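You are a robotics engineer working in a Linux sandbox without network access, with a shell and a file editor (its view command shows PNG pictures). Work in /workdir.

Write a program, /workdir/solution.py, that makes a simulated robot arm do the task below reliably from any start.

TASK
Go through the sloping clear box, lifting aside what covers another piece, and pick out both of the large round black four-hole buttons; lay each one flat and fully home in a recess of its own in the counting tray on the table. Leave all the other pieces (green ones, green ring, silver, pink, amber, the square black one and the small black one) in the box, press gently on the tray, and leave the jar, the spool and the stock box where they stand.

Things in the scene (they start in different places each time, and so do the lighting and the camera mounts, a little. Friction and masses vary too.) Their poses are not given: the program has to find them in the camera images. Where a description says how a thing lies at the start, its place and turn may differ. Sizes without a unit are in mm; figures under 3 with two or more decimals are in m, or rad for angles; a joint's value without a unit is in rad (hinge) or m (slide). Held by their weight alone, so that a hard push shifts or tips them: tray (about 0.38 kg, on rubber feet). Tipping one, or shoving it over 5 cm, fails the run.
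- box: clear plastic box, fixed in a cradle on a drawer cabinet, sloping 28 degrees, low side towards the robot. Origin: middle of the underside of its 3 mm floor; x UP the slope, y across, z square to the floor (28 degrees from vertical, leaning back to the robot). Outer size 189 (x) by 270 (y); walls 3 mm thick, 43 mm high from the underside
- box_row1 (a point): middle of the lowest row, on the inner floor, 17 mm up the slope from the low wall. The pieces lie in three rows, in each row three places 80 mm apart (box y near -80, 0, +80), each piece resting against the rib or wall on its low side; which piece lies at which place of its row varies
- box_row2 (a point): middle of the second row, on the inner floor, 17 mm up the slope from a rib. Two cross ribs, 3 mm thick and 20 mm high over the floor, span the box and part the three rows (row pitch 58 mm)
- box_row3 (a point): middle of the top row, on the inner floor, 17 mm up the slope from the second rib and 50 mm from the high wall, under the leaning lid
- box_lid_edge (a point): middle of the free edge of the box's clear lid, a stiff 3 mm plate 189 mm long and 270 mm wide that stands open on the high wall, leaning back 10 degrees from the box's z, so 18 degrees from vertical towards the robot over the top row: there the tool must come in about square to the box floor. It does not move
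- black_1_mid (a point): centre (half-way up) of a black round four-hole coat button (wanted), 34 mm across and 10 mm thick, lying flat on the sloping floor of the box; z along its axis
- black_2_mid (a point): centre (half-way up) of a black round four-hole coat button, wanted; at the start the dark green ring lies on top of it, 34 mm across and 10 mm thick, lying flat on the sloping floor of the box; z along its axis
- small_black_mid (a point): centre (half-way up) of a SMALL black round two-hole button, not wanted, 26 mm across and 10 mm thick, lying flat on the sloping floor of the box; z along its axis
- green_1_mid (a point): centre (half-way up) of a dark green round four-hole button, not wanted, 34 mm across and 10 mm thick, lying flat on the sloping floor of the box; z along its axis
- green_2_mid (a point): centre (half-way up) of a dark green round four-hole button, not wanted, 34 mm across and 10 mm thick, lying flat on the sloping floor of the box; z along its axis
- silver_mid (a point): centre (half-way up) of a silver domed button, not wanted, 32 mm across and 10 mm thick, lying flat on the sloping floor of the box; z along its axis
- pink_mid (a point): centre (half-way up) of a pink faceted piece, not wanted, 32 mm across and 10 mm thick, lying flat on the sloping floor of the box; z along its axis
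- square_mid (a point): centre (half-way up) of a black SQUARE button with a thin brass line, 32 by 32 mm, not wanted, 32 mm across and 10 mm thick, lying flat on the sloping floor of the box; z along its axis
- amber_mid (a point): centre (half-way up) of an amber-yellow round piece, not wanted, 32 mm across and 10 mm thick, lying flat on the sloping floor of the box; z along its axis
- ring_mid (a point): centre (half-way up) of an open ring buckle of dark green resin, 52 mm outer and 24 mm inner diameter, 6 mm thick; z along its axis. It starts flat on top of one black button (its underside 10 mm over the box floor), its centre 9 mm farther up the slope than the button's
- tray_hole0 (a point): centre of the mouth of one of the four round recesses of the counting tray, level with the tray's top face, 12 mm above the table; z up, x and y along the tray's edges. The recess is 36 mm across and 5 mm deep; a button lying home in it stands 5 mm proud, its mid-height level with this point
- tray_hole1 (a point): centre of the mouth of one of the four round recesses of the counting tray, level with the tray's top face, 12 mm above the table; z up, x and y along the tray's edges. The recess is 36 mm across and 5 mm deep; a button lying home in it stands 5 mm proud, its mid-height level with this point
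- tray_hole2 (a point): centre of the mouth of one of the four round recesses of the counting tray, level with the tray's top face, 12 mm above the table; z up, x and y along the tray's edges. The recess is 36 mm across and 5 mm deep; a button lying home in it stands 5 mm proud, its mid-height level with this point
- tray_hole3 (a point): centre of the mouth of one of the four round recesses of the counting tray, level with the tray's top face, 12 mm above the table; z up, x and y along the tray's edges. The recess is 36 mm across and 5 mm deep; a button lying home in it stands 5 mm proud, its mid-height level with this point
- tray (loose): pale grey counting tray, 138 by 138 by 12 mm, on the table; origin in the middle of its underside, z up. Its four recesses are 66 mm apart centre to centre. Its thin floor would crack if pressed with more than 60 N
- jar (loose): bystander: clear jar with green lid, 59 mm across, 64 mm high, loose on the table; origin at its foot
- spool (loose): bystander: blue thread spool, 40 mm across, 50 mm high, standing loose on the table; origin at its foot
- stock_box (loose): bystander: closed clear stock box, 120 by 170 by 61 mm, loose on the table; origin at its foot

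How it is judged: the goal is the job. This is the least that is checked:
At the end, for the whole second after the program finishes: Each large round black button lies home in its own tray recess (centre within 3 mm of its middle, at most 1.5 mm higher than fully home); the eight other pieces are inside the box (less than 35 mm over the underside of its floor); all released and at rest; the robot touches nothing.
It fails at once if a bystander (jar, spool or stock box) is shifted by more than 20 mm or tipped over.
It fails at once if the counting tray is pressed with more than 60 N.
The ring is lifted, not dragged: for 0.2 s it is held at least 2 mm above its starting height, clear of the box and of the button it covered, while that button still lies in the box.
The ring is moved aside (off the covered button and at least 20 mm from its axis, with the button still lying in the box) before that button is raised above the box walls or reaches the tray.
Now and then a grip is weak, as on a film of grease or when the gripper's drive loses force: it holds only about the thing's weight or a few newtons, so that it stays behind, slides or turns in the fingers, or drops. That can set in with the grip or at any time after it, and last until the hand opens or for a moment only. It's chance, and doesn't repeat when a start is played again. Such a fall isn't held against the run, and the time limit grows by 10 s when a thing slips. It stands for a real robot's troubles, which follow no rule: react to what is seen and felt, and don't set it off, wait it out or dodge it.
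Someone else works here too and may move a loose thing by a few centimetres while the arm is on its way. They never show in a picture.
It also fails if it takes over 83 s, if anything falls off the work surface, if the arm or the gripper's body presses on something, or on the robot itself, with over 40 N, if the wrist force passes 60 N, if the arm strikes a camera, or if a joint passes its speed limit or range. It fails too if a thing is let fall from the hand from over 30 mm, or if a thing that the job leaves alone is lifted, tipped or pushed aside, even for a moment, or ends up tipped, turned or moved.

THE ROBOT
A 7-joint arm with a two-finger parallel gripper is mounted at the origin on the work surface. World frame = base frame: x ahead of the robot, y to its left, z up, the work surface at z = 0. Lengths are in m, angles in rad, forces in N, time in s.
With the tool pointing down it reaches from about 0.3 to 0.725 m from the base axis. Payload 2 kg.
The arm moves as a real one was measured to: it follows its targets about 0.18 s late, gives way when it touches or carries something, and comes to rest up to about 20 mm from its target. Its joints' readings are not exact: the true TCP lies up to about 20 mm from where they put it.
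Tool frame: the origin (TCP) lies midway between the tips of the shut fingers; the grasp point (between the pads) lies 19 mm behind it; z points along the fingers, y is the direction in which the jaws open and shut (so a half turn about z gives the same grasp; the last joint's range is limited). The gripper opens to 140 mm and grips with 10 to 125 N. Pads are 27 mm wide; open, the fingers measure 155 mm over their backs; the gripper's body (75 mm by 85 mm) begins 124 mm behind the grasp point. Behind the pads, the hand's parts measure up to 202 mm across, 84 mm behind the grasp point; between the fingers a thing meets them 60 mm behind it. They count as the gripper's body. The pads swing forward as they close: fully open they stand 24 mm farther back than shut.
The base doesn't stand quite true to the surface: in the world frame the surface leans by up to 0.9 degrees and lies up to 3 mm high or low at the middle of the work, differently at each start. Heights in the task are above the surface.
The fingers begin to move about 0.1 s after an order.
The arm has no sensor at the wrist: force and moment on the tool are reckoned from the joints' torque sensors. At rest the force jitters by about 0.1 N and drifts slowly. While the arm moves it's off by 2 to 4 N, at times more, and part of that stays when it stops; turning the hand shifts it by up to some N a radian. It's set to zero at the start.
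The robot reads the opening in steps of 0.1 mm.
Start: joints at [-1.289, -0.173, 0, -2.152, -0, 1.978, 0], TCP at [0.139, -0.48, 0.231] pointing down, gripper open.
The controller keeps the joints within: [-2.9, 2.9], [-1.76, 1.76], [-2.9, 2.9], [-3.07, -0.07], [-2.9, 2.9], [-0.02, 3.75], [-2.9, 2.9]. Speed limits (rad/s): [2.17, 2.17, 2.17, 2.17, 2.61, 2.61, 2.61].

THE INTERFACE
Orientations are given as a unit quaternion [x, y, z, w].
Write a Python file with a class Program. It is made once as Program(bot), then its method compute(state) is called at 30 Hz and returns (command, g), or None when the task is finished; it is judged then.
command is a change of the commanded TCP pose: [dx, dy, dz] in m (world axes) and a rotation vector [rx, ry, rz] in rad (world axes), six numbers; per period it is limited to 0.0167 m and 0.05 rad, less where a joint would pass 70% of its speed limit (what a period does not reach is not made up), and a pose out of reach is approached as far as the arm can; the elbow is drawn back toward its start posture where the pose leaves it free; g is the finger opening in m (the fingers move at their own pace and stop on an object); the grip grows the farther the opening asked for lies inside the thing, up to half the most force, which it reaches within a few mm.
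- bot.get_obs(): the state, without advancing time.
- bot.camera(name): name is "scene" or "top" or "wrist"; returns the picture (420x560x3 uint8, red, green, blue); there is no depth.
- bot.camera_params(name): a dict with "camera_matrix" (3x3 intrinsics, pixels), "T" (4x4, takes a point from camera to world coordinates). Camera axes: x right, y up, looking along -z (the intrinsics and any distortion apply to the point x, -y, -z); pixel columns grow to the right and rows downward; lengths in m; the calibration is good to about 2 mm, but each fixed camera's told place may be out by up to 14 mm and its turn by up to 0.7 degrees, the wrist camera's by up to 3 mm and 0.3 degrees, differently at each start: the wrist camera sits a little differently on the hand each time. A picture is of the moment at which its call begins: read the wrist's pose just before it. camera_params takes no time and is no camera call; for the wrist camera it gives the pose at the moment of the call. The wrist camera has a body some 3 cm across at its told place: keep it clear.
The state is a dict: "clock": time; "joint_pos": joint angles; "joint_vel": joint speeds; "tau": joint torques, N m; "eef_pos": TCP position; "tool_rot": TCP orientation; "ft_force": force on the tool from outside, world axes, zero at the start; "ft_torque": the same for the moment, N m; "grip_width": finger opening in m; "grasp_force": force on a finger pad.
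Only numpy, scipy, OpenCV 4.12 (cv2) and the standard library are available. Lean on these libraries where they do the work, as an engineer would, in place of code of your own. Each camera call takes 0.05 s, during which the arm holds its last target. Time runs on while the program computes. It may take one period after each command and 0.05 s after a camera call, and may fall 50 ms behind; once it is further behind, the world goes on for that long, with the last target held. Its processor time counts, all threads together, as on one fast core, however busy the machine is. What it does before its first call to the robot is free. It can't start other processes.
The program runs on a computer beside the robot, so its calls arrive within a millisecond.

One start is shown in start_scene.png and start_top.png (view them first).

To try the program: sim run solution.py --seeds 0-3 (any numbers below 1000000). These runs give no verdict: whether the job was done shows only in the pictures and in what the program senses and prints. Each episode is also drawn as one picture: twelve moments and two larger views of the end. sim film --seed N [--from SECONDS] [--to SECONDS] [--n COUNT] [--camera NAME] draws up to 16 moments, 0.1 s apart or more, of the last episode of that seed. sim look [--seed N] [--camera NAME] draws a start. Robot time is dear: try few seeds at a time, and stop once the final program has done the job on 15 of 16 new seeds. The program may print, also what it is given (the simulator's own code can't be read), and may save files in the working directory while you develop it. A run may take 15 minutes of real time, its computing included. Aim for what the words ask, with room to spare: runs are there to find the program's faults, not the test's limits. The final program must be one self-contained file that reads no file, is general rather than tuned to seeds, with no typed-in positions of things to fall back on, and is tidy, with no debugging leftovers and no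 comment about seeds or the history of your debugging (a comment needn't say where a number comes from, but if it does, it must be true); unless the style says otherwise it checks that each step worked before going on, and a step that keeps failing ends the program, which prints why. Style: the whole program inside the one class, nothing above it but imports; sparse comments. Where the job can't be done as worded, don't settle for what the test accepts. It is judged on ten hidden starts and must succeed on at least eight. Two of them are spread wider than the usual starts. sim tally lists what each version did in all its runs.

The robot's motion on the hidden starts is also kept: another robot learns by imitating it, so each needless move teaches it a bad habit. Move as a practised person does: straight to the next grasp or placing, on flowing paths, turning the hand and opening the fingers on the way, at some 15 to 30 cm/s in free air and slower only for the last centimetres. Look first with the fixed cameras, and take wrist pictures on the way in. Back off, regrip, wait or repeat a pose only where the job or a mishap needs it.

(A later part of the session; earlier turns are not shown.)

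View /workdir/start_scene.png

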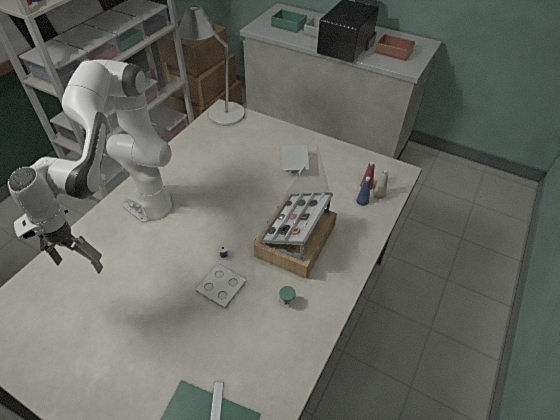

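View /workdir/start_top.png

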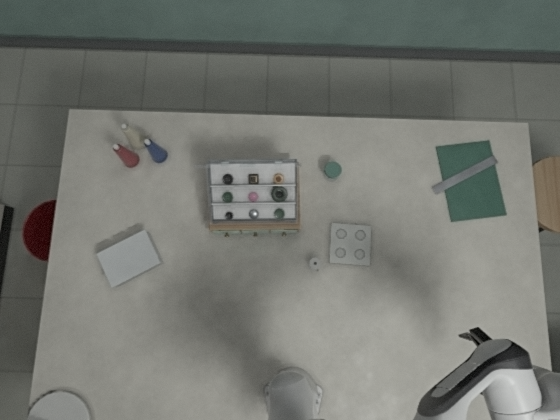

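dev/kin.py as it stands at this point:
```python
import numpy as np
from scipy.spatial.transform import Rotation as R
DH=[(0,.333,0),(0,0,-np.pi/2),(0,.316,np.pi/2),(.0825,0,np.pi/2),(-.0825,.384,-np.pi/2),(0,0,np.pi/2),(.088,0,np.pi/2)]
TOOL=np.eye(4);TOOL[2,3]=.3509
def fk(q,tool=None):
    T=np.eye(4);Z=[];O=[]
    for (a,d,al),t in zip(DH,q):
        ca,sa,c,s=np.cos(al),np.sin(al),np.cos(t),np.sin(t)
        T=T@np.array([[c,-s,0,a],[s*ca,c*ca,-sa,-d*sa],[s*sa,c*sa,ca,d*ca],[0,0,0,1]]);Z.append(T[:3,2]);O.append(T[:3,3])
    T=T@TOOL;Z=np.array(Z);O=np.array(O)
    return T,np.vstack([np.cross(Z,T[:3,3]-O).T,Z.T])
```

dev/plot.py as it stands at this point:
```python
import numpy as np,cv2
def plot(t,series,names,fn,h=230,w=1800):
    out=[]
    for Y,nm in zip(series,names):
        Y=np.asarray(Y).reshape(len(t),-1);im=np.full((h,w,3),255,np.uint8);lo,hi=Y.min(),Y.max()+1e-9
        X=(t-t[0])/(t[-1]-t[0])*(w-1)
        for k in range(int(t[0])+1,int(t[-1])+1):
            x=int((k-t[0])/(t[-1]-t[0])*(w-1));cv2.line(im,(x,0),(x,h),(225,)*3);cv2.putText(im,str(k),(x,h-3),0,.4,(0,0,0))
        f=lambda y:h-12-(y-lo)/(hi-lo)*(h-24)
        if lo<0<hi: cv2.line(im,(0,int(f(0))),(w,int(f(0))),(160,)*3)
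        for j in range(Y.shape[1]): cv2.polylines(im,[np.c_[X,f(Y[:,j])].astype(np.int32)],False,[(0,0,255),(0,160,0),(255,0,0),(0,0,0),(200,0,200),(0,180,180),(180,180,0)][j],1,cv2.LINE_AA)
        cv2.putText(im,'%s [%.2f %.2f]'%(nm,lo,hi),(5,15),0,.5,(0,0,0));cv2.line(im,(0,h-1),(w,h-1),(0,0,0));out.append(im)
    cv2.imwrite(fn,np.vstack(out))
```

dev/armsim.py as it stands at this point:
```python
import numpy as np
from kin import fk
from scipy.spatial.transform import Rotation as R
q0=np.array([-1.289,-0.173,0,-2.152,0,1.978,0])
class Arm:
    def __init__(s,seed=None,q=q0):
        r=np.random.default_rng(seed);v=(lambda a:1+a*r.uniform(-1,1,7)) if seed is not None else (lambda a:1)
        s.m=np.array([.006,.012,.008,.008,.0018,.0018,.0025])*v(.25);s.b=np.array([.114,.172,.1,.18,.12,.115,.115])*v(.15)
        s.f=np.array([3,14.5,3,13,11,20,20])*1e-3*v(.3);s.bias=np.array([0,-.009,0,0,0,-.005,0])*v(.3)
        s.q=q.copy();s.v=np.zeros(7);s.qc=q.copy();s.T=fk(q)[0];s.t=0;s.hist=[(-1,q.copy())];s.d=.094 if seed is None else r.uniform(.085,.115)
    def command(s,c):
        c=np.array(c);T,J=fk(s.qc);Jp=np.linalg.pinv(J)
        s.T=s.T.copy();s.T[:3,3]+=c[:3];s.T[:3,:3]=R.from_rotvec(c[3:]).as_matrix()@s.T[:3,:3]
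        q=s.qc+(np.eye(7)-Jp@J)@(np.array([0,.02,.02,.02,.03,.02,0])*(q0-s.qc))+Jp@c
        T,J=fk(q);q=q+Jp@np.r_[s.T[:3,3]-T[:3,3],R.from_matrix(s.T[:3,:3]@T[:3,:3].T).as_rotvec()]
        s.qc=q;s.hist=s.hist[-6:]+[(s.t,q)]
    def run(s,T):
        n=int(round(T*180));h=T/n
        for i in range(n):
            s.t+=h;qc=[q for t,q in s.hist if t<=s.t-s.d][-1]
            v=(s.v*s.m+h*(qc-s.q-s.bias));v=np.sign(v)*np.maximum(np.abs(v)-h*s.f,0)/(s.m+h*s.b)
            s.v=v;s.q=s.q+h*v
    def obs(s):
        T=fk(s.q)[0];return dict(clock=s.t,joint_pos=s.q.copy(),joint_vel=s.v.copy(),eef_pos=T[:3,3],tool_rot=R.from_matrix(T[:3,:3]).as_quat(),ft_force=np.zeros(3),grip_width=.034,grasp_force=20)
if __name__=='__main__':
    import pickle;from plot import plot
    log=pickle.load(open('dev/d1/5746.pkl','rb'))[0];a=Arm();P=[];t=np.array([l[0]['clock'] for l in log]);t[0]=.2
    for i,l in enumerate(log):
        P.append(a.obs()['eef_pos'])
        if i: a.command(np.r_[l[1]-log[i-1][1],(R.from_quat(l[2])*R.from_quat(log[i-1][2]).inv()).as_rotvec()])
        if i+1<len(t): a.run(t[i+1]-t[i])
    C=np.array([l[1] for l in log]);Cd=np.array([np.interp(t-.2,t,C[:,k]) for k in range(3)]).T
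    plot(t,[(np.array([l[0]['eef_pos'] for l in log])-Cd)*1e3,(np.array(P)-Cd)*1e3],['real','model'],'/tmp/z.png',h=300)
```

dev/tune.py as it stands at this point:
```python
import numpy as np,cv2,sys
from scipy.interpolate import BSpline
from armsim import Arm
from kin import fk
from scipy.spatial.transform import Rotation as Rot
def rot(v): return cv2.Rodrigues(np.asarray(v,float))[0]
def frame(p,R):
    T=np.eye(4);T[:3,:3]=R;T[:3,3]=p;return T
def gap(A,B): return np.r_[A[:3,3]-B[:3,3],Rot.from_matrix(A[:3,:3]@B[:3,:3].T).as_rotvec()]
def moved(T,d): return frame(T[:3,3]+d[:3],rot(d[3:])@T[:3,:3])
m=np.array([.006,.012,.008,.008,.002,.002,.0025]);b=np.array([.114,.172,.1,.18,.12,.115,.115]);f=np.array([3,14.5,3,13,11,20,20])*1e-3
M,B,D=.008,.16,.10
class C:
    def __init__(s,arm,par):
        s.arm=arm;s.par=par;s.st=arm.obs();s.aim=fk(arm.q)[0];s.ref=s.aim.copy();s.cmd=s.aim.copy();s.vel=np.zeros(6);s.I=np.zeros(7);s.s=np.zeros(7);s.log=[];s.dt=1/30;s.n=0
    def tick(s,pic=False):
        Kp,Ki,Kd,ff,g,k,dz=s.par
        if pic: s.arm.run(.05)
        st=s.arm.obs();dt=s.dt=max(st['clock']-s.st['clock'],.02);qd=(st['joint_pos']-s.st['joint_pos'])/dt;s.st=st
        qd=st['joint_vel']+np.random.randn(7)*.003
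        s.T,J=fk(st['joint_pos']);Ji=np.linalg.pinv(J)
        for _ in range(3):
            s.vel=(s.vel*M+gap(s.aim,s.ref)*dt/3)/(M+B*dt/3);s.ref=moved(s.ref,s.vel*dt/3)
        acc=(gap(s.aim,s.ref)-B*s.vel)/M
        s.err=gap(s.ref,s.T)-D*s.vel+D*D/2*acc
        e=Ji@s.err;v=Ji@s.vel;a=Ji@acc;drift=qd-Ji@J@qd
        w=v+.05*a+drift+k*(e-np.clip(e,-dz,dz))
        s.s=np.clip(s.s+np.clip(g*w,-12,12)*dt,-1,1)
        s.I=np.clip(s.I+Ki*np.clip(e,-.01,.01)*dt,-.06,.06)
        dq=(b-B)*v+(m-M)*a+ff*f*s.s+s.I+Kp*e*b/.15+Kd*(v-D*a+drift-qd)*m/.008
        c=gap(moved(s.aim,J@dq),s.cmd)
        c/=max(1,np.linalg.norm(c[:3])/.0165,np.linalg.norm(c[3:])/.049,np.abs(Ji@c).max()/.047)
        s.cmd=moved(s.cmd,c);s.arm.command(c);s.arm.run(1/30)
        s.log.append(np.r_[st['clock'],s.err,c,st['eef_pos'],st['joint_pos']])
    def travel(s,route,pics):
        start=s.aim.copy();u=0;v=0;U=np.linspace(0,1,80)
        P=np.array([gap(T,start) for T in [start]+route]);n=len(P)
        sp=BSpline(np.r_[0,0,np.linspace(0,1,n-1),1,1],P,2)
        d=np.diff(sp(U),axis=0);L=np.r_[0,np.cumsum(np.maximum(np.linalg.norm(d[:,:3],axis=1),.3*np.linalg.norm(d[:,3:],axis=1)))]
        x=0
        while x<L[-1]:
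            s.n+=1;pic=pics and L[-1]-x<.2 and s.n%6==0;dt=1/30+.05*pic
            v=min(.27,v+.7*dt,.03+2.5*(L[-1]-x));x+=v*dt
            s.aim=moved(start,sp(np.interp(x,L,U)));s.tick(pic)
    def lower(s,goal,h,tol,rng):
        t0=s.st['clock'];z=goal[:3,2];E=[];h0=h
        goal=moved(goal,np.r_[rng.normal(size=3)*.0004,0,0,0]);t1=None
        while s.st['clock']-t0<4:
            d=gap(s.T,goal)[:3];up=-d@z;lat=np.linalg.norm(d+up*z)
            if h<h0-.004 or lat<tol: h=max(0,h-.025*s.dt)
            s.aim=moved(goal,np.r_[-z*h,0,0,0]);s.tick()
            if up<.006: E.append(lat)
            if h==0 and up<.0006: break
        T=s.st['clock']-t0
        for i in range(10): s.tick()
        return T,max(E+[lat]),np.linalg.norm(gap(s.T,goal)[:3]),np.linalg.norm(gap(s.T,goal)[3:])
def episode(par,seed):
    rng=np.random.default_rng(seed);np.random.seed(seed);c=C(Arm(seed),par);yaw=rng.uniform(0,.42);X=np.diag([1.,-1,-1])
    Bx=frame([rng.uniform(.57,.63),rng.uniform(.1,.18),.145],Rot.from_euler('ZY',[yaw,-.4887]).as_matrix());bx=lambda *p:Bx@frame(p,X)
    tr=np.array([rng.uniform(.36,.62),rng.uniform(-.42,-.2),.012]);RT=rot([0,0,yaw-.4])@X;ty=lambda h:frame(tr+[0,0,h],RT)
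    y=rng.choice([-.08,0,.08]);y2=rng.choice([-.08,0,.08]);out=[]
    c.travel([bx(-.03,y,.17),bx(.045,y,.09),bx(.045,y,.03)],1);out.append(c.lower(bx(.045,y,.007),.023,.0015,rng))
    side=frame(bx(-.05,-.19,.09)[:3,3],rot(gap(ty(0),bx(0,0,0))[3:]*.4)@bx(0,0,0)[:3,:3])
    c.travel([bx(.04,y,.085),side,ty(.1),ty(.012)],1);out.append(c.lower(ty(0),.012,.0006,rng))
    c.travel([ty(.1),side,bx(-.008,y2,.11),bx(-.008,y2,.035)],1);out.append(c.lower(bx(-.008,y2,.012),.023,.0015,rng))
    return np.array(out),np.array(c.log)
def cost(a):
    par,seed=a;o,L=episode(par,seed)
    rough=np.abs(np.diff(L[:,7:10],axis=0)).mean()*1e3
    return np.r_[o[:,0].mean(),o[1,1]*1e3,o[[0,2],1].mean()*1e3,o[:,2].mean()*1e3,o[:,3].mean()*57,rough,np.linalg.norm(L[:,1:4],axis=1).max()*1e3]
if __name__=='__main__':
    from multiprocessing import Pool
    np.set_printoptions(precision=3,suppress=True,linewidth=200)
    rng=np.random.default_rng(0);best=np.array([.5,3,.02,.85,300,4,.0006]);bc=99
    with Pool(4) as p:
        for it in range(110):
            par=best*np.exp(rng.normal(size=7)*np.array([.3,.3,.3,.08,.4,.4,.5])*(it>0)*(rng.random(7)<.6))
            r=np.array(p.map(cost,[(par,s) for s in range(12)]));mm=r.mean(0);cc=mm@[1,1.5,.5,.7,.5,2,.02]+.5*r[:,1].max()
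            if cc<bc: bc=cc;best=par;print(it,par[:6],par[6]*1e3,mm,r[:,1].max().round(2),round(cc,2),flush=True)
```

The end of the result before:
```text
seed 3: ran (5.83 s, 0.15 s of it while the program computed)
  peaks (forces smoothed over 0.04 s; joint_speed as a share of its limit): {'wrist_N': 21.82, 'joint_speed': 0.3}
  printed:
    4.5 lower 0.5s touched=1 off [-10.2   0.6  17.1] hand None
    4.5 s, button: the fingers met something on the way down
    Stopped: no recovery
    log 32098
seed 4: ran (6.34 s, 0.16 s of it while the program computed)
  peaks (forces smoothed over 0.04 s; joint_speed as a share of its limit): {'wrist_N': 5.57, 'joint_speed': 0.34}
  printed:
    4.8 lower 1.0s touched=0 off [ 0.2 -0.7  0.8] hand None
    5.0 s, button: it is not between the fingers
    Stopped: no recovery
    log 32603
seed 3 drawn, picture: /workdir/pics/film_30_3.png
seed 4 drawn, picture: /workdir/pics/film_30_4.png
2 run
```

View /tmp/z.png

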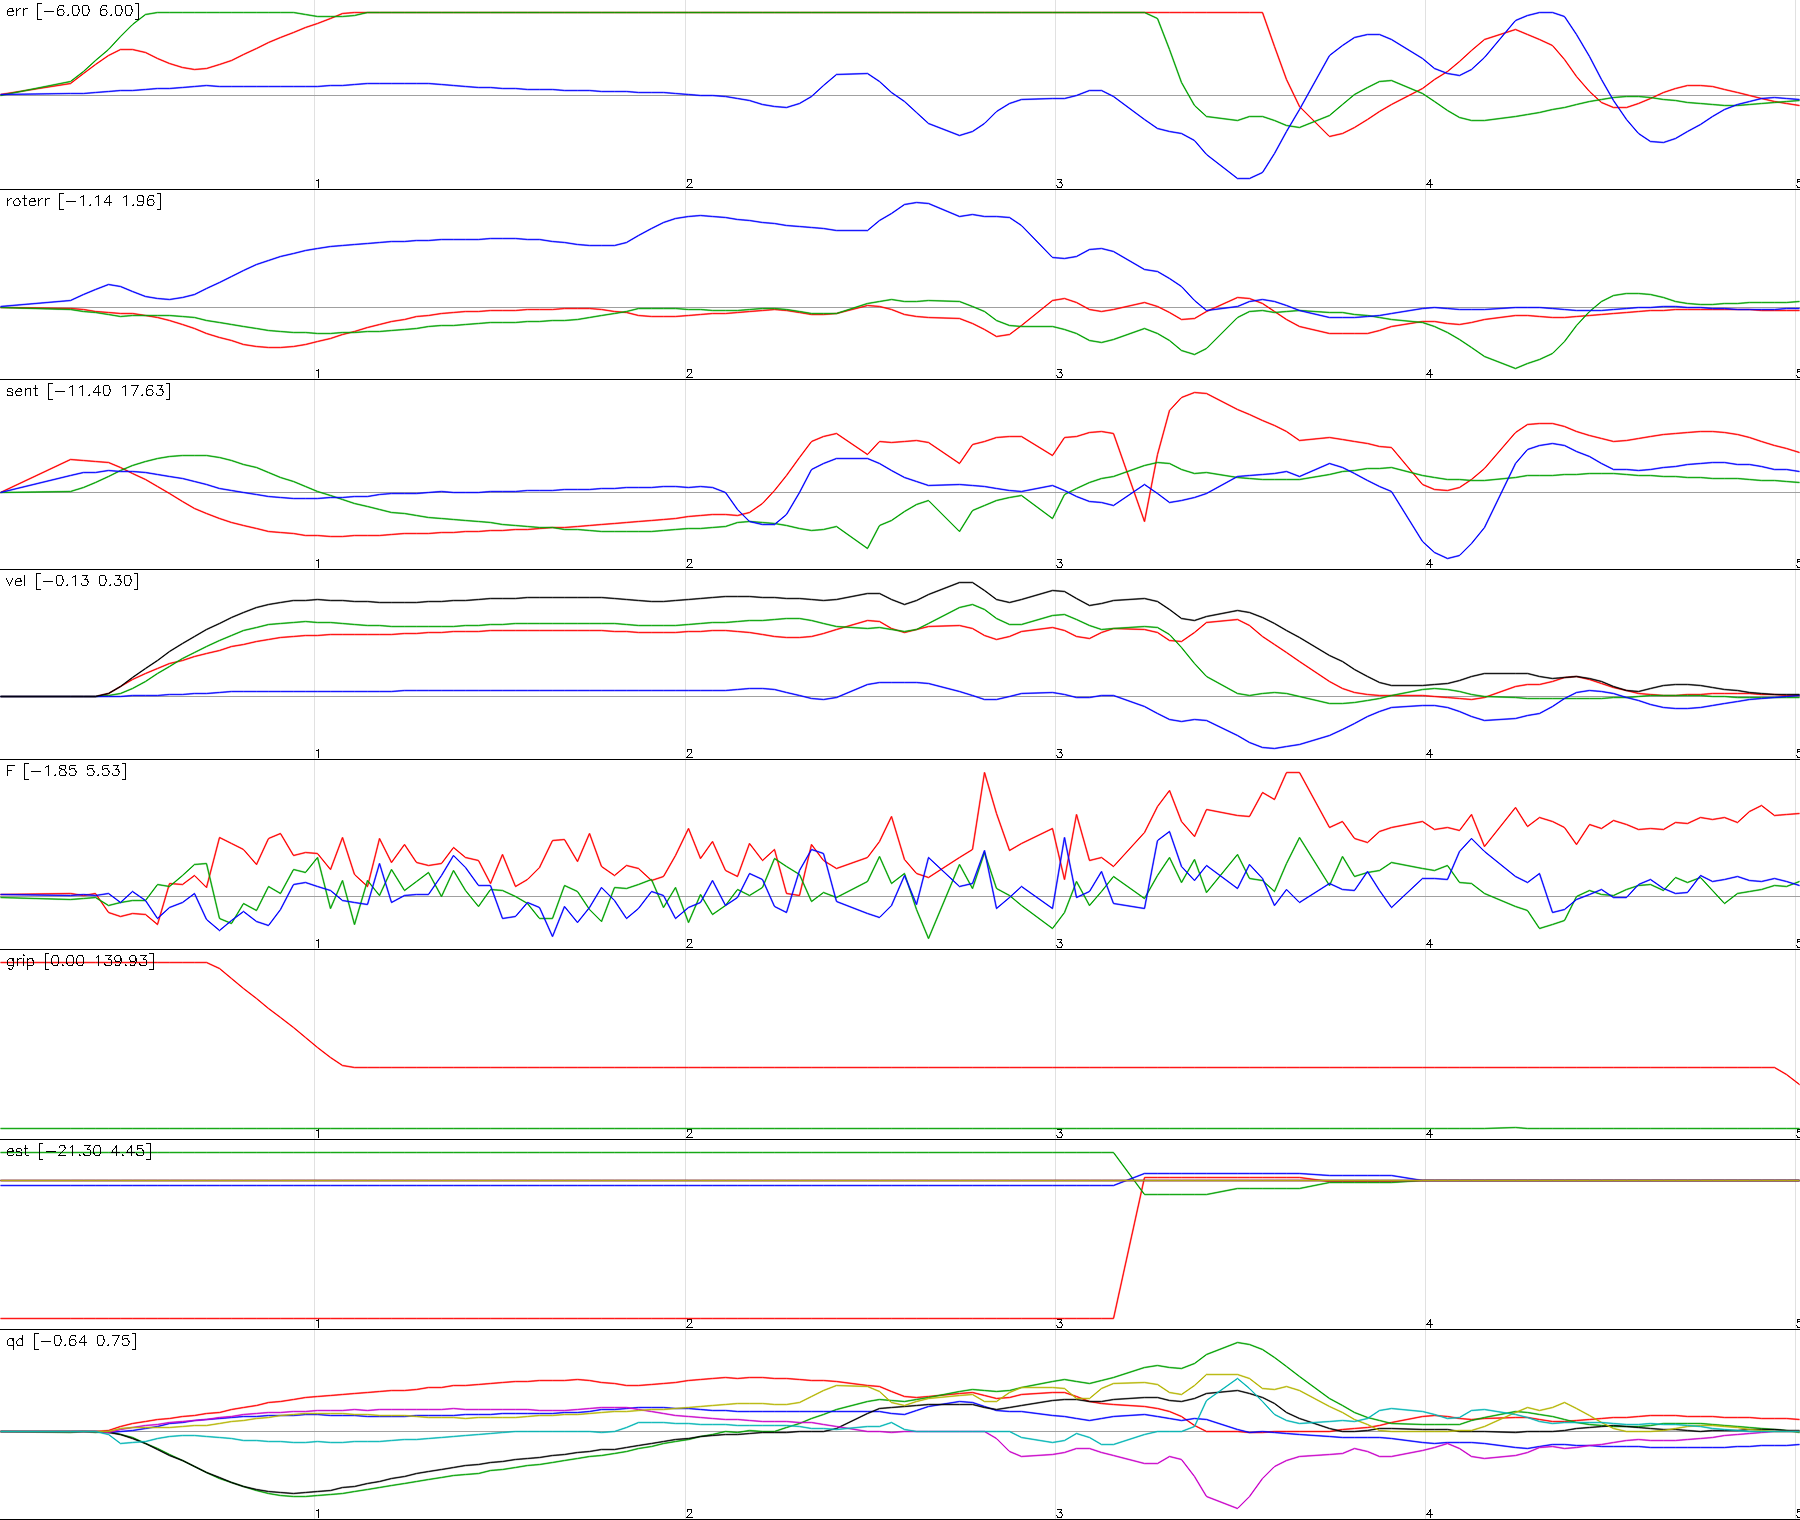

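```bash
cd /workdir; cat > dev/fr.py <<'E'
import pickle,numpy as np,sys
from kin import fk
from plot import plot
from scipy.spatial.transform import Rotation as R
from scipy.interpolate import CubicSpline
q0=np.array([-1.289,-0.173,0,-2.152,0,1.978,0]);T0=fk(q0)[0]
def fr(p,q):
    T=np.eye(4);T[:3,:3]=R.from_quat(q).as_matrix();T[:3,3]=p;return T
m=np.array([.006,.012,.008,.008,.002,.002,.0025]);b=np.array([.114,.172,.1,.18,.12,.115,.115])
def load(f,d=.11):
    log=pickle.load(open(f'dev/{f}.pkl','rb'))[0]
    if 'd1' in f: log=[dict(l[0],sent=fr(l[1],l[2]),pose=fr(l[0]['eef_pos'],l[0]['tool_rot'])) for l in log]
    P0=log[0]['pose'];log=log[1:];t=np.array([l['clock'] for l in log]);Q=np.array([l['joint_pos'] for l in log]);cs=CubicSpline(t,Q);V=cs(t,1);A=cs(t,2)
    tm=t+np.r_[np.diff(t),1/30]/2-1/60
    C=np.array([l['sent'][:3,3] for l in log])-P0[:3,3]+T0[:3,3]
    Rc=R.from_matrix([l['sent'][:3,:3]@P0[:3,:3].T@T0[:3,:3] for l in log]).as_quat()
    for i in range(1,len(Rc)): Rc[i]*=np.sign(Rc[i]@Rc[i-1])
    E=[];N=[]
    for i in range(len(t)):
        p=np.array([np.interp(t[i]-d,tm,C[:,k]) for k in range(3)]);r=R.from_quat([np.interp(t[i]-d,tm,Rc[:,k]) for k in range(4)])
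        q=Q[i]+b*V[i]
        for it in range(3):
            T,J=fk(q);q=q+np.linalg.pinv(J)@np.r_[p-T[:3,3],(r*R.from_matrix(T[:3,:3]).inv()).as_rotvec()]
        E.append(q-Q[i]);N.append(np.linalg.svd(J)[2][-1])
    return t,Q,V,A,np.array(E),np.array(N),np.array([l['tau'] for l in log])
if __name__=='__main__':
    out=[]
    for f in sys.argv[1:]:
        t,Q,V,A,E,N,tau=load(f);out.append((t,V,E-b*V-m*A))
    t=np.concatenate([o[0]+sum(p[0][-1] for p in out[:i]) for i,o in enumerate(out)]);V=np.vstack([o[1] for o in out]);E=np.vstack([o[2] for o in out])
    plot(t,[np.c_[np.clip(E[:,k]*1e3,-45,45),np.clip(V[:,k]*300,-10,10)] for k in range(7)],'1234567','/tmp/z.png',h=220)
E
python3 dev/fr.py runs/32603 runs/32098 d1/5746
```

View /tmp/z.png

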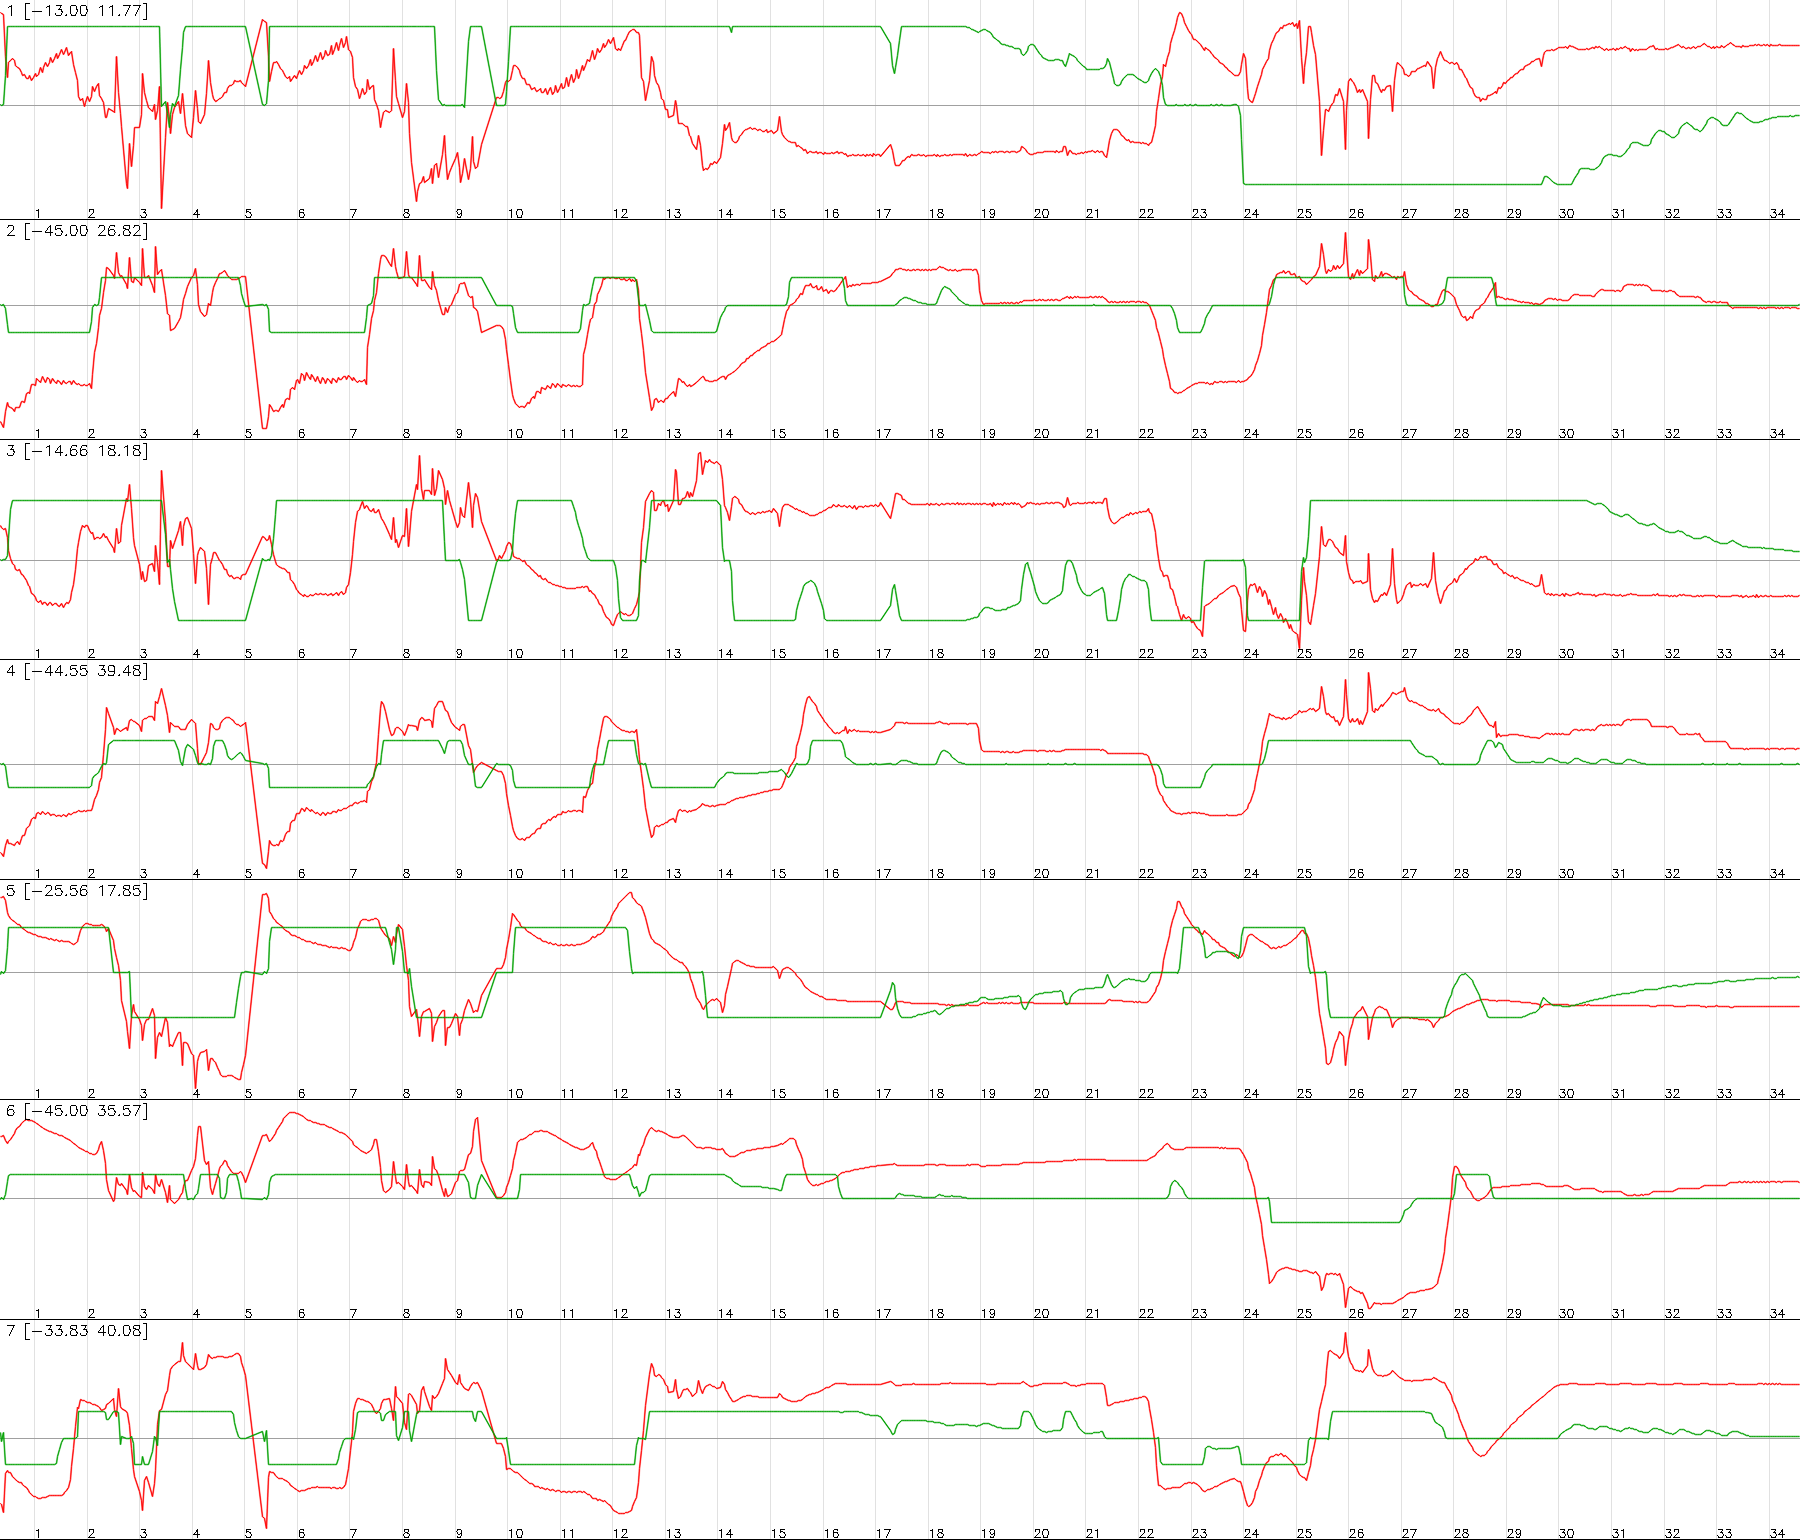

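```bash
cd /workdir; cat > dev/dyn.py <<'E'
import numpy as np
from kin import DH
MS=[4.97,.647,3.229,3.588,1.226,1.667,.736,1.1]
CM=[[.004,.002,-.05],[-.003,-.029,.003],[.028,.039,-.067],[-.053,.104,.027],[-.012,.041,-.038],[.06,-.014,-.01],[.01,-.004,.062],[0,0,.18]]
IN=[[.03,.03,.009],[.008,.028,.026],[.037,.036,.011],[.026,.02,.028],[.036,.029,.009],[.002,.004,.005],[.0125,.01,.005],[.004,.004,.002]]
def dyn(q,zf=.107):
    T=np.eye(4);F=[]
    for (a,d,al),t in zip(DH,q):
        ca,sa,c,s=np.cos(al),np.sin(al),np.cos(t),np.sin(t)
        T=T@np.array([[c,-s,0,a],[s*ca,c*ca,-sa,-d*sa],[s*sa,c*sa,ca,d*ca],[0,0,0,1]]);F.append(T)
    F=np.array(F);Z=F[:,:3,2];O=F[:,:3,3];M=np.zeros((7,7));G=F[[0,1,2,3,4,5,6,6]]
    c=np.einsum('kij,kj->ki',G[:,:3,:3],CM)+G[:,:3,3];mask=(np.arange(7)[None]<=np.arange(8)[:,None])[...,None]
    Jv=np.cross(Z[None],c[:,None]-O[None])*mask;Jw=(Z[None]*mask)@G[:,:3,:3]
    M=np.einsum('k,kia,kja->ij',MS,Jv,Jv)+np.einsum('ka,kia,kja->ij',IN,Jw,Jw)
    return M,np.cross(Z,O[6]+zf*Z[6]-O).T,Z.T
E
cat > dev/ident4.py <<'E'
from fr import *
from dyn import dyn
from scipy.optimize import least_squares
np.set_printoptions(precision=3,suppress=True,linewidth=200)
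for d in (.07,.085,.1,.115):
  L=[load(f,d) for f in sys.argv[1:]]
  ok=np.concatenate([np.convolve(np.r_[np.diff(l[0]),0]>.05,np.ones(5),'same')==0 for l in L])
  t,Q,V,A,E,N,tau=(np.concatenate([l[k] for l in L])[ok] for k in range(7))
  for zf in (.107,):
    DY=[dyn(q,zf) for q in Q];M=np.array([x[0] for x in DY]);Kv=np.array([x[1].T@x[1] for x in DY]);Kw=np.array([x[2].T@x[2] for x in DY]);mv=np.abs(V)>.01
    Kq=np.array([40,30,50,25,35,25,10.]);Kd=np.array([4,6,5,5,3,2,1.])
    mul=lambda A,x:np.einsum('tij,tj->ti',A,x)
    def res(x):
        K=np.diag(Kq)+x[0]*Kv+x[1]*Kw;Dm=np.diag(Kd*x[6])+x[2]*Kv+x[3]*Kw
        r=(mul(K,E)-mul(Dm,V)-x[4]*mul(M,A)-x[5]*A-x[7:14]*np.sign(V)-x[14:21])*mv
        n=mul(K,N)*mv;r=r-n*((r*n).sum(1)/((n*n).sum(1)+30))[:,None]
        return r.ravel()
    r=least_squares(res,np.r_[400,15,37,2,1,.1,1,np.ones(7)*.5,np.zeros(7)],loss='soft_l1',f_scale=.1,x_scale='jac')
    print(d,zf,np.abs(r.fun).mean().round(4),r.x[:7],r.x[7:14],r.x[14:],r.fun.reshape(-1,7).std(0))
E
python3 dev/ident4.py runs/32603 runs/32098 d1/5746 d1/6176
```

```text
0.07 0.107 0.0522 [182.002   9.599  20.544   1.771   0.74    0.188   1.271] [0.599 0.675 0.681 0.634 0.788 0.91  0.374] [ 0.094 -0.767  0.09   0.459  0.049 -0.095  0.031] [0.115 0.18  0.102 0.105 0.092 0.091 0.053]
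0.085 0.107 0.0456 [197.71    9.575  19.688   1.576   0.709   0.14    1.203] [0.562 0.699 0.627 0.671 0.74  0.868 0.366] [ 0.107 -0.809  0.088  0.484  0.025 -0.084  0.032] [0.1   0.161 0.088 0.093 0.073 0.073 0.04 ]
0.1 0.107 0.0407 [193.343   9.068  16.263   1.329   0.621   0.102   1.124] [0.511 0.702 0.562 0.681 0.693 0.831 0.351] [ 0.108 -0.801  0.081  0.467  0.007 -0.084  0.034] [0.085 0.144 0.074 0.082 0.059 0.064 0.034]
0.115 0.107 0.0384 [165.213   7.999  10.734   1.048   0.492   0.078   1.029] [0.453 0.684 0.495 0.662 0.65  0.804 0.33 ] [ 0.095 -0.737  0.069  0.396 -0.006 -0.1    0.037] [0.074 0.129 0.063 0.077 0.051 0.067 0.034]
```

```bash
cd /workdir; python3 - <<'E'
s=open('dev/ident4.py').read()
a=s.index("        r=(mul(K,E)");b=s.index("        return r.ravel()")
s=s[:a]+'''        Ki=np.linalg.inv(K);r=E-mul(Ki,mul(Dm,V)+x[4]*mul(M,A)+x[5]*A+x[7:14]*np.sign(V)+x[14:21])
        B=np.concatenate([N[...,None]*.03,Ki*(~mv)[:,None,:]],2);Bt=B.transpose(0,2,1)
        r=(r-mul(B,np.linalg.solve(Bt@B+1e-6*np.eye(8),mul(Bt,r)[...,None])[...,0]))*1e3
'''+s[b:]
s=s.replace("f_scale=.1","f_scale=1").replace("(.07,.085,.1,.115)","(.085,.1,.115)")
open('dev/ident4.py','w').write(s)
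E
python3 dev/ident4.py runs/32603 d1/6176; python3 dev/ident4.py runs/32098 d1/5746
```

```text
0.085 0.107 0.6436 [350.579  12.069  38.258   1.869   1.337   0.08    1.221] [0.826 0.96  0.711 0.924 0.747 0.822 0.401] [ 0.126 -1.146  0.082  0.76   0.011 -0.014  0.024] [0.855 1.962 1.245 1.664 1.248 1.626 1.213]
0.1 0.107 0.5935 [325.542  11.505  30.189   1.579   1.163   0.048   1.131] [0.778 0.937 0.667 0.922 0.71  0.791 0.389] [ 0.114 -1.09   0.06   0.7   -0.01  -0.023  0.025] [0.852 1.646 1.148 1.453 0.881 1.246 1.039]
0.115 0.107 0.6108 [304.865  11.132  23.249   1.333   1.014   0.023   1.041] [0.72  0.918 0.617 0.927 0.669 0.764 0.378] [ 0.111 -1.047  0.037  0.65  -0.031 -0.032  0.027] [0.884 1.552 1.138 1.396 0.651 1.128 1.185]
0.085 0.107 0.7362 [370.035  13.513  42.701   2.055   1.362   0.087   1.216] [0.745 0.941 0.555 0.905 0.751 0.831 0.424] [ 0.172 -1.186  0.054  0.802 -0.027  0.047  0.034] [0.756 2.406 1.371 1.671 0.867 1.932 1.129]
0.1 0.107 0.6816 [345.613  12.447  34.162   1.688   1.19    0.049   1.12 ] [0.698 0.929 0.527 0.92  0.71  0.79  0.404] [ 0.165 -1.119  0.047  0.736 -0.048  0.039  0.038] [0.733 2.2   1.176 1.609 0.712 1.515 0.94 ]
0.115 0.107 0.6964 [320.314  11.547  26.225   1.378   1.021   0.021   1.027] [0.643 0.895 0.492 0.936 0.665 0.749 0.383] [ 0.159 -1.062  0.038  0.675 -0.068  0.035  0.044] [0.769 2.165 1.05  1.68  0.672 1.36  1.044]
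```

```bash
cd /workdir/dev; python3 - <<'E'
s=open('armsim.py').read()
a=s.index("        s.m=np.array");b=s.index("        s.q=q.copy();s.v")
s=s[:a]+'''        u=lambda a:1+a*r.uniform(-1,1)*(seed is not None)
        s.ms=1.17*u(.15);s.kx=340*u(.15);s.ds=u(.1);s.f=np.array([.74,.93,.6,.92,.71,.79,.39])*v(.13);s.bias=np.array([.13,-1.1,.05,.72,0,0,.03])*v(.3);s.fr=np.zeros(7)
'''+s[b:]
a=s.index("        n=int(round(T*180))");b=s.index("    def obs")
s=s[:a]+'''        n=int(round(T*120));h=T/n;M,Jv,Jw=dyn(s.q);M=M*s.ms+.05*np.eye(7);Kv=Jv.T@Jv;Kw=Jw.T@Jw
        K=np.diag([40,30,50,25,35,25,10.])+s.kx*Kv+12*Kw;Dm=s.ds*(1.125*np.diag([4,6,5,5,3,2,1.])+32*Kv+1.63*Kw)
        W=np.linalg.inv(M+h*Dm);Wh=(W*h).tolist();f=s.f.tolist()
        for i in range(n):
            s.t+=h;qc=[q for t,q in s.hist if t<=s.t-s.d-h/2][-1]
            v=(W@(M@s.v+h*(K@(qc-s.q)-s.bias-s.fr))).tolist();fr=s.fr.tolist()
            for it in range(4):
                for j in range(7):
                    x=min(f[j],max(-f[j],fr[j]+v[j]/Wh[j][j]));d=x-fr[j]
                    if d: fr[j]=x;v=[a-d*b for a,b in zip(v,Wh[j])]
            s.fr=np.array(fr);s.v=np.array(v);s.q=s.q+h*s.v
'''+s[b:]
s=s.replace("from kin import fk","from kin import fk\nfrom dyn import dyn").replace("s.d=.094 if seed is None else r.uniform(.085,.115)","s.d=.083 if seed is None else r.uniform(.075,.1)")
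open('armsim.py','w').write(s)
s=open('tune.py').read()
s=s.replace("from kin import fk","from kin import fk\nfrom dyn import dyn")
s=s.replace("Kp,Ki,Kd,ff,g,k,dz=s.par","Kp,Ki,Kd,ff,g,k,dz,la=s.par").replace("v+.05*a+drift","v+la*a+drift")
a=s.index("        dq=(b-B)");b=s.index("        c=gap(moved(s.aim")
s=s[:a]+'''        Jv=J[:3]+np.cross(J[3:].T,-.244*s.T[:3,2]).T;Kv=Jv.T@Jv;Kw=J[3:].T@J[3:]
        K=np.diag([40,30,50,25,35,25,10.])+340*Kv+12*Kw;Dm=np.diag([4.5,6.7,5.6,5.6,3.4,2.2,1.1])+32*Kv+1.6*Kw;Mm=np.diag([.3,.6,.3,.1,.06,.06,.06])+4.5*Kv
        dq=np.linalg.solve(K,Dm@(v+drift+Kp*e)+Mm@(a+Kd*(v-D*a+drift-qd))+ff*np.array([.74,.93,.6,.92,.71,.79,.39])*s.s+np.array([.13,-1.1,.05,.72,0,0,.03]))-B*v-M*a+s.I
'''+s[b:]
s=s.replace("[.5,3,.02,.85,300,4,.0006]","[3.5,3,3.5,.95,400,3,.0006,.05]").replace("rng.normal(size=7)*np.array([.3,.3,.3,.08,.4,.4,.5])*(it>0)*(rng.random(7)<.6)","rng.normal(size=8)*np.array([.3,.3,.4,.06,.4,.4,.5,.5])*(it>0)*(rng.random(8)<.5)").replace("par[6]*1e3","par[6:]*1e3").replace(".03+2.5*",".028+2.2*")
s=s.replace("bx(.045,y,.09),bx(.045,y,.03)","bx(.045,y,.1),bx(.045,y,.055),bx(.045,y,.03)").replace("ty(.1),ty(.012)","ty(.1),ty(.037),ty(.012)").replace("bx(-.008,y2,.11),","bx(-.008,y2,.11),bx(-.008,y2,.06),")
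open('tune.py','w').write(s)
E
cd ..; python3 dev/armsim.py; python3 -c "
import pickle
for l in pickle.load(open('dev/runs/32603.pkl','rb'))[0][-8:]: print(l['clock'],l['g'],l['grip_width'],l['grasp_force'])"; cd dev; time OMP_NUM_THREADS=1 OPENBLAS_NUM_THREADS=1 python3 tune.py
```

View /tmp/z.png

```text
4.775 0.051000000000000004 0.051059999999999994 0.0
4.8083 0.051000000000000004 0.051059999999999994 0.0
4.8417 0.028000000000000004 0.051059999999999994 0.0
4.875 0.028000000000000004 0.051059999999999994 0.0
4.9083 0.028000000000000004 0.051059999999999994 0.0
4.9417 0.028000000000000004 0.051059999999999994 0.0
4.975 0.028000000000000004 0.045126 0.0
5.0083 0.028000000000000004 0.036983999999999996 0.0
0 [  3.5    3.     3.5    0.95 400.     3.  ] [ 0.6 50. ] [ 1.492  0.379  0.325  0.839  0.058  0.428 10.623] 0.77 4.3
4 [  3.863   3.      6.594   1.028 400.      3.   ] [ 0.6   70.377] [1.334 0.33  0.502 0.579 0.044 0.589 9.403] 0.77 4.26
19 [  5.542   3.      8.244   0.82  400.      3.   ] [ 0.557 70.377] [1.296 0.341 0.262 0.439 0.041 0.659 9.107] 0.84 4.19
21 [  5.542   2.8     8.244   0.82  454.687   3.   ] [ 0.557 30.027] [1.284 0.312 0.251 0.459 0.041 0.659 8.966] 0.57 4.0
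34 [  5.214   2.8     8.244   0.82  454.687   2.683] [ 0.642 57.016] [1.289 0.316 0.251 0.448 0.041 0.658 9.089] 0.45 3.95
37 [  5.214   2.714   5.981   0.778 539.028   1.777] [ 0.886 57.016] [1.337 0.328 0.29  0.563 0.042 0.53  9.616] 0.43 3.86
58 [  5.214   2.543   5.981   0.778 539.028   1.905] [ 0.886 31.054] [1.354 0.308 0.275 0.558 0.04  0.529 9.628] 0.42 3.82
86 [  5.214   3.605   5.981   0.778 539.028   1.905] [ 0.775 37.334] [1.311 0.285 0.306 0.548 0.039 0.53  9.535] 0.5 3.8

real	6m43.385s
user	24m11.513s
sys	0m0.524s
```

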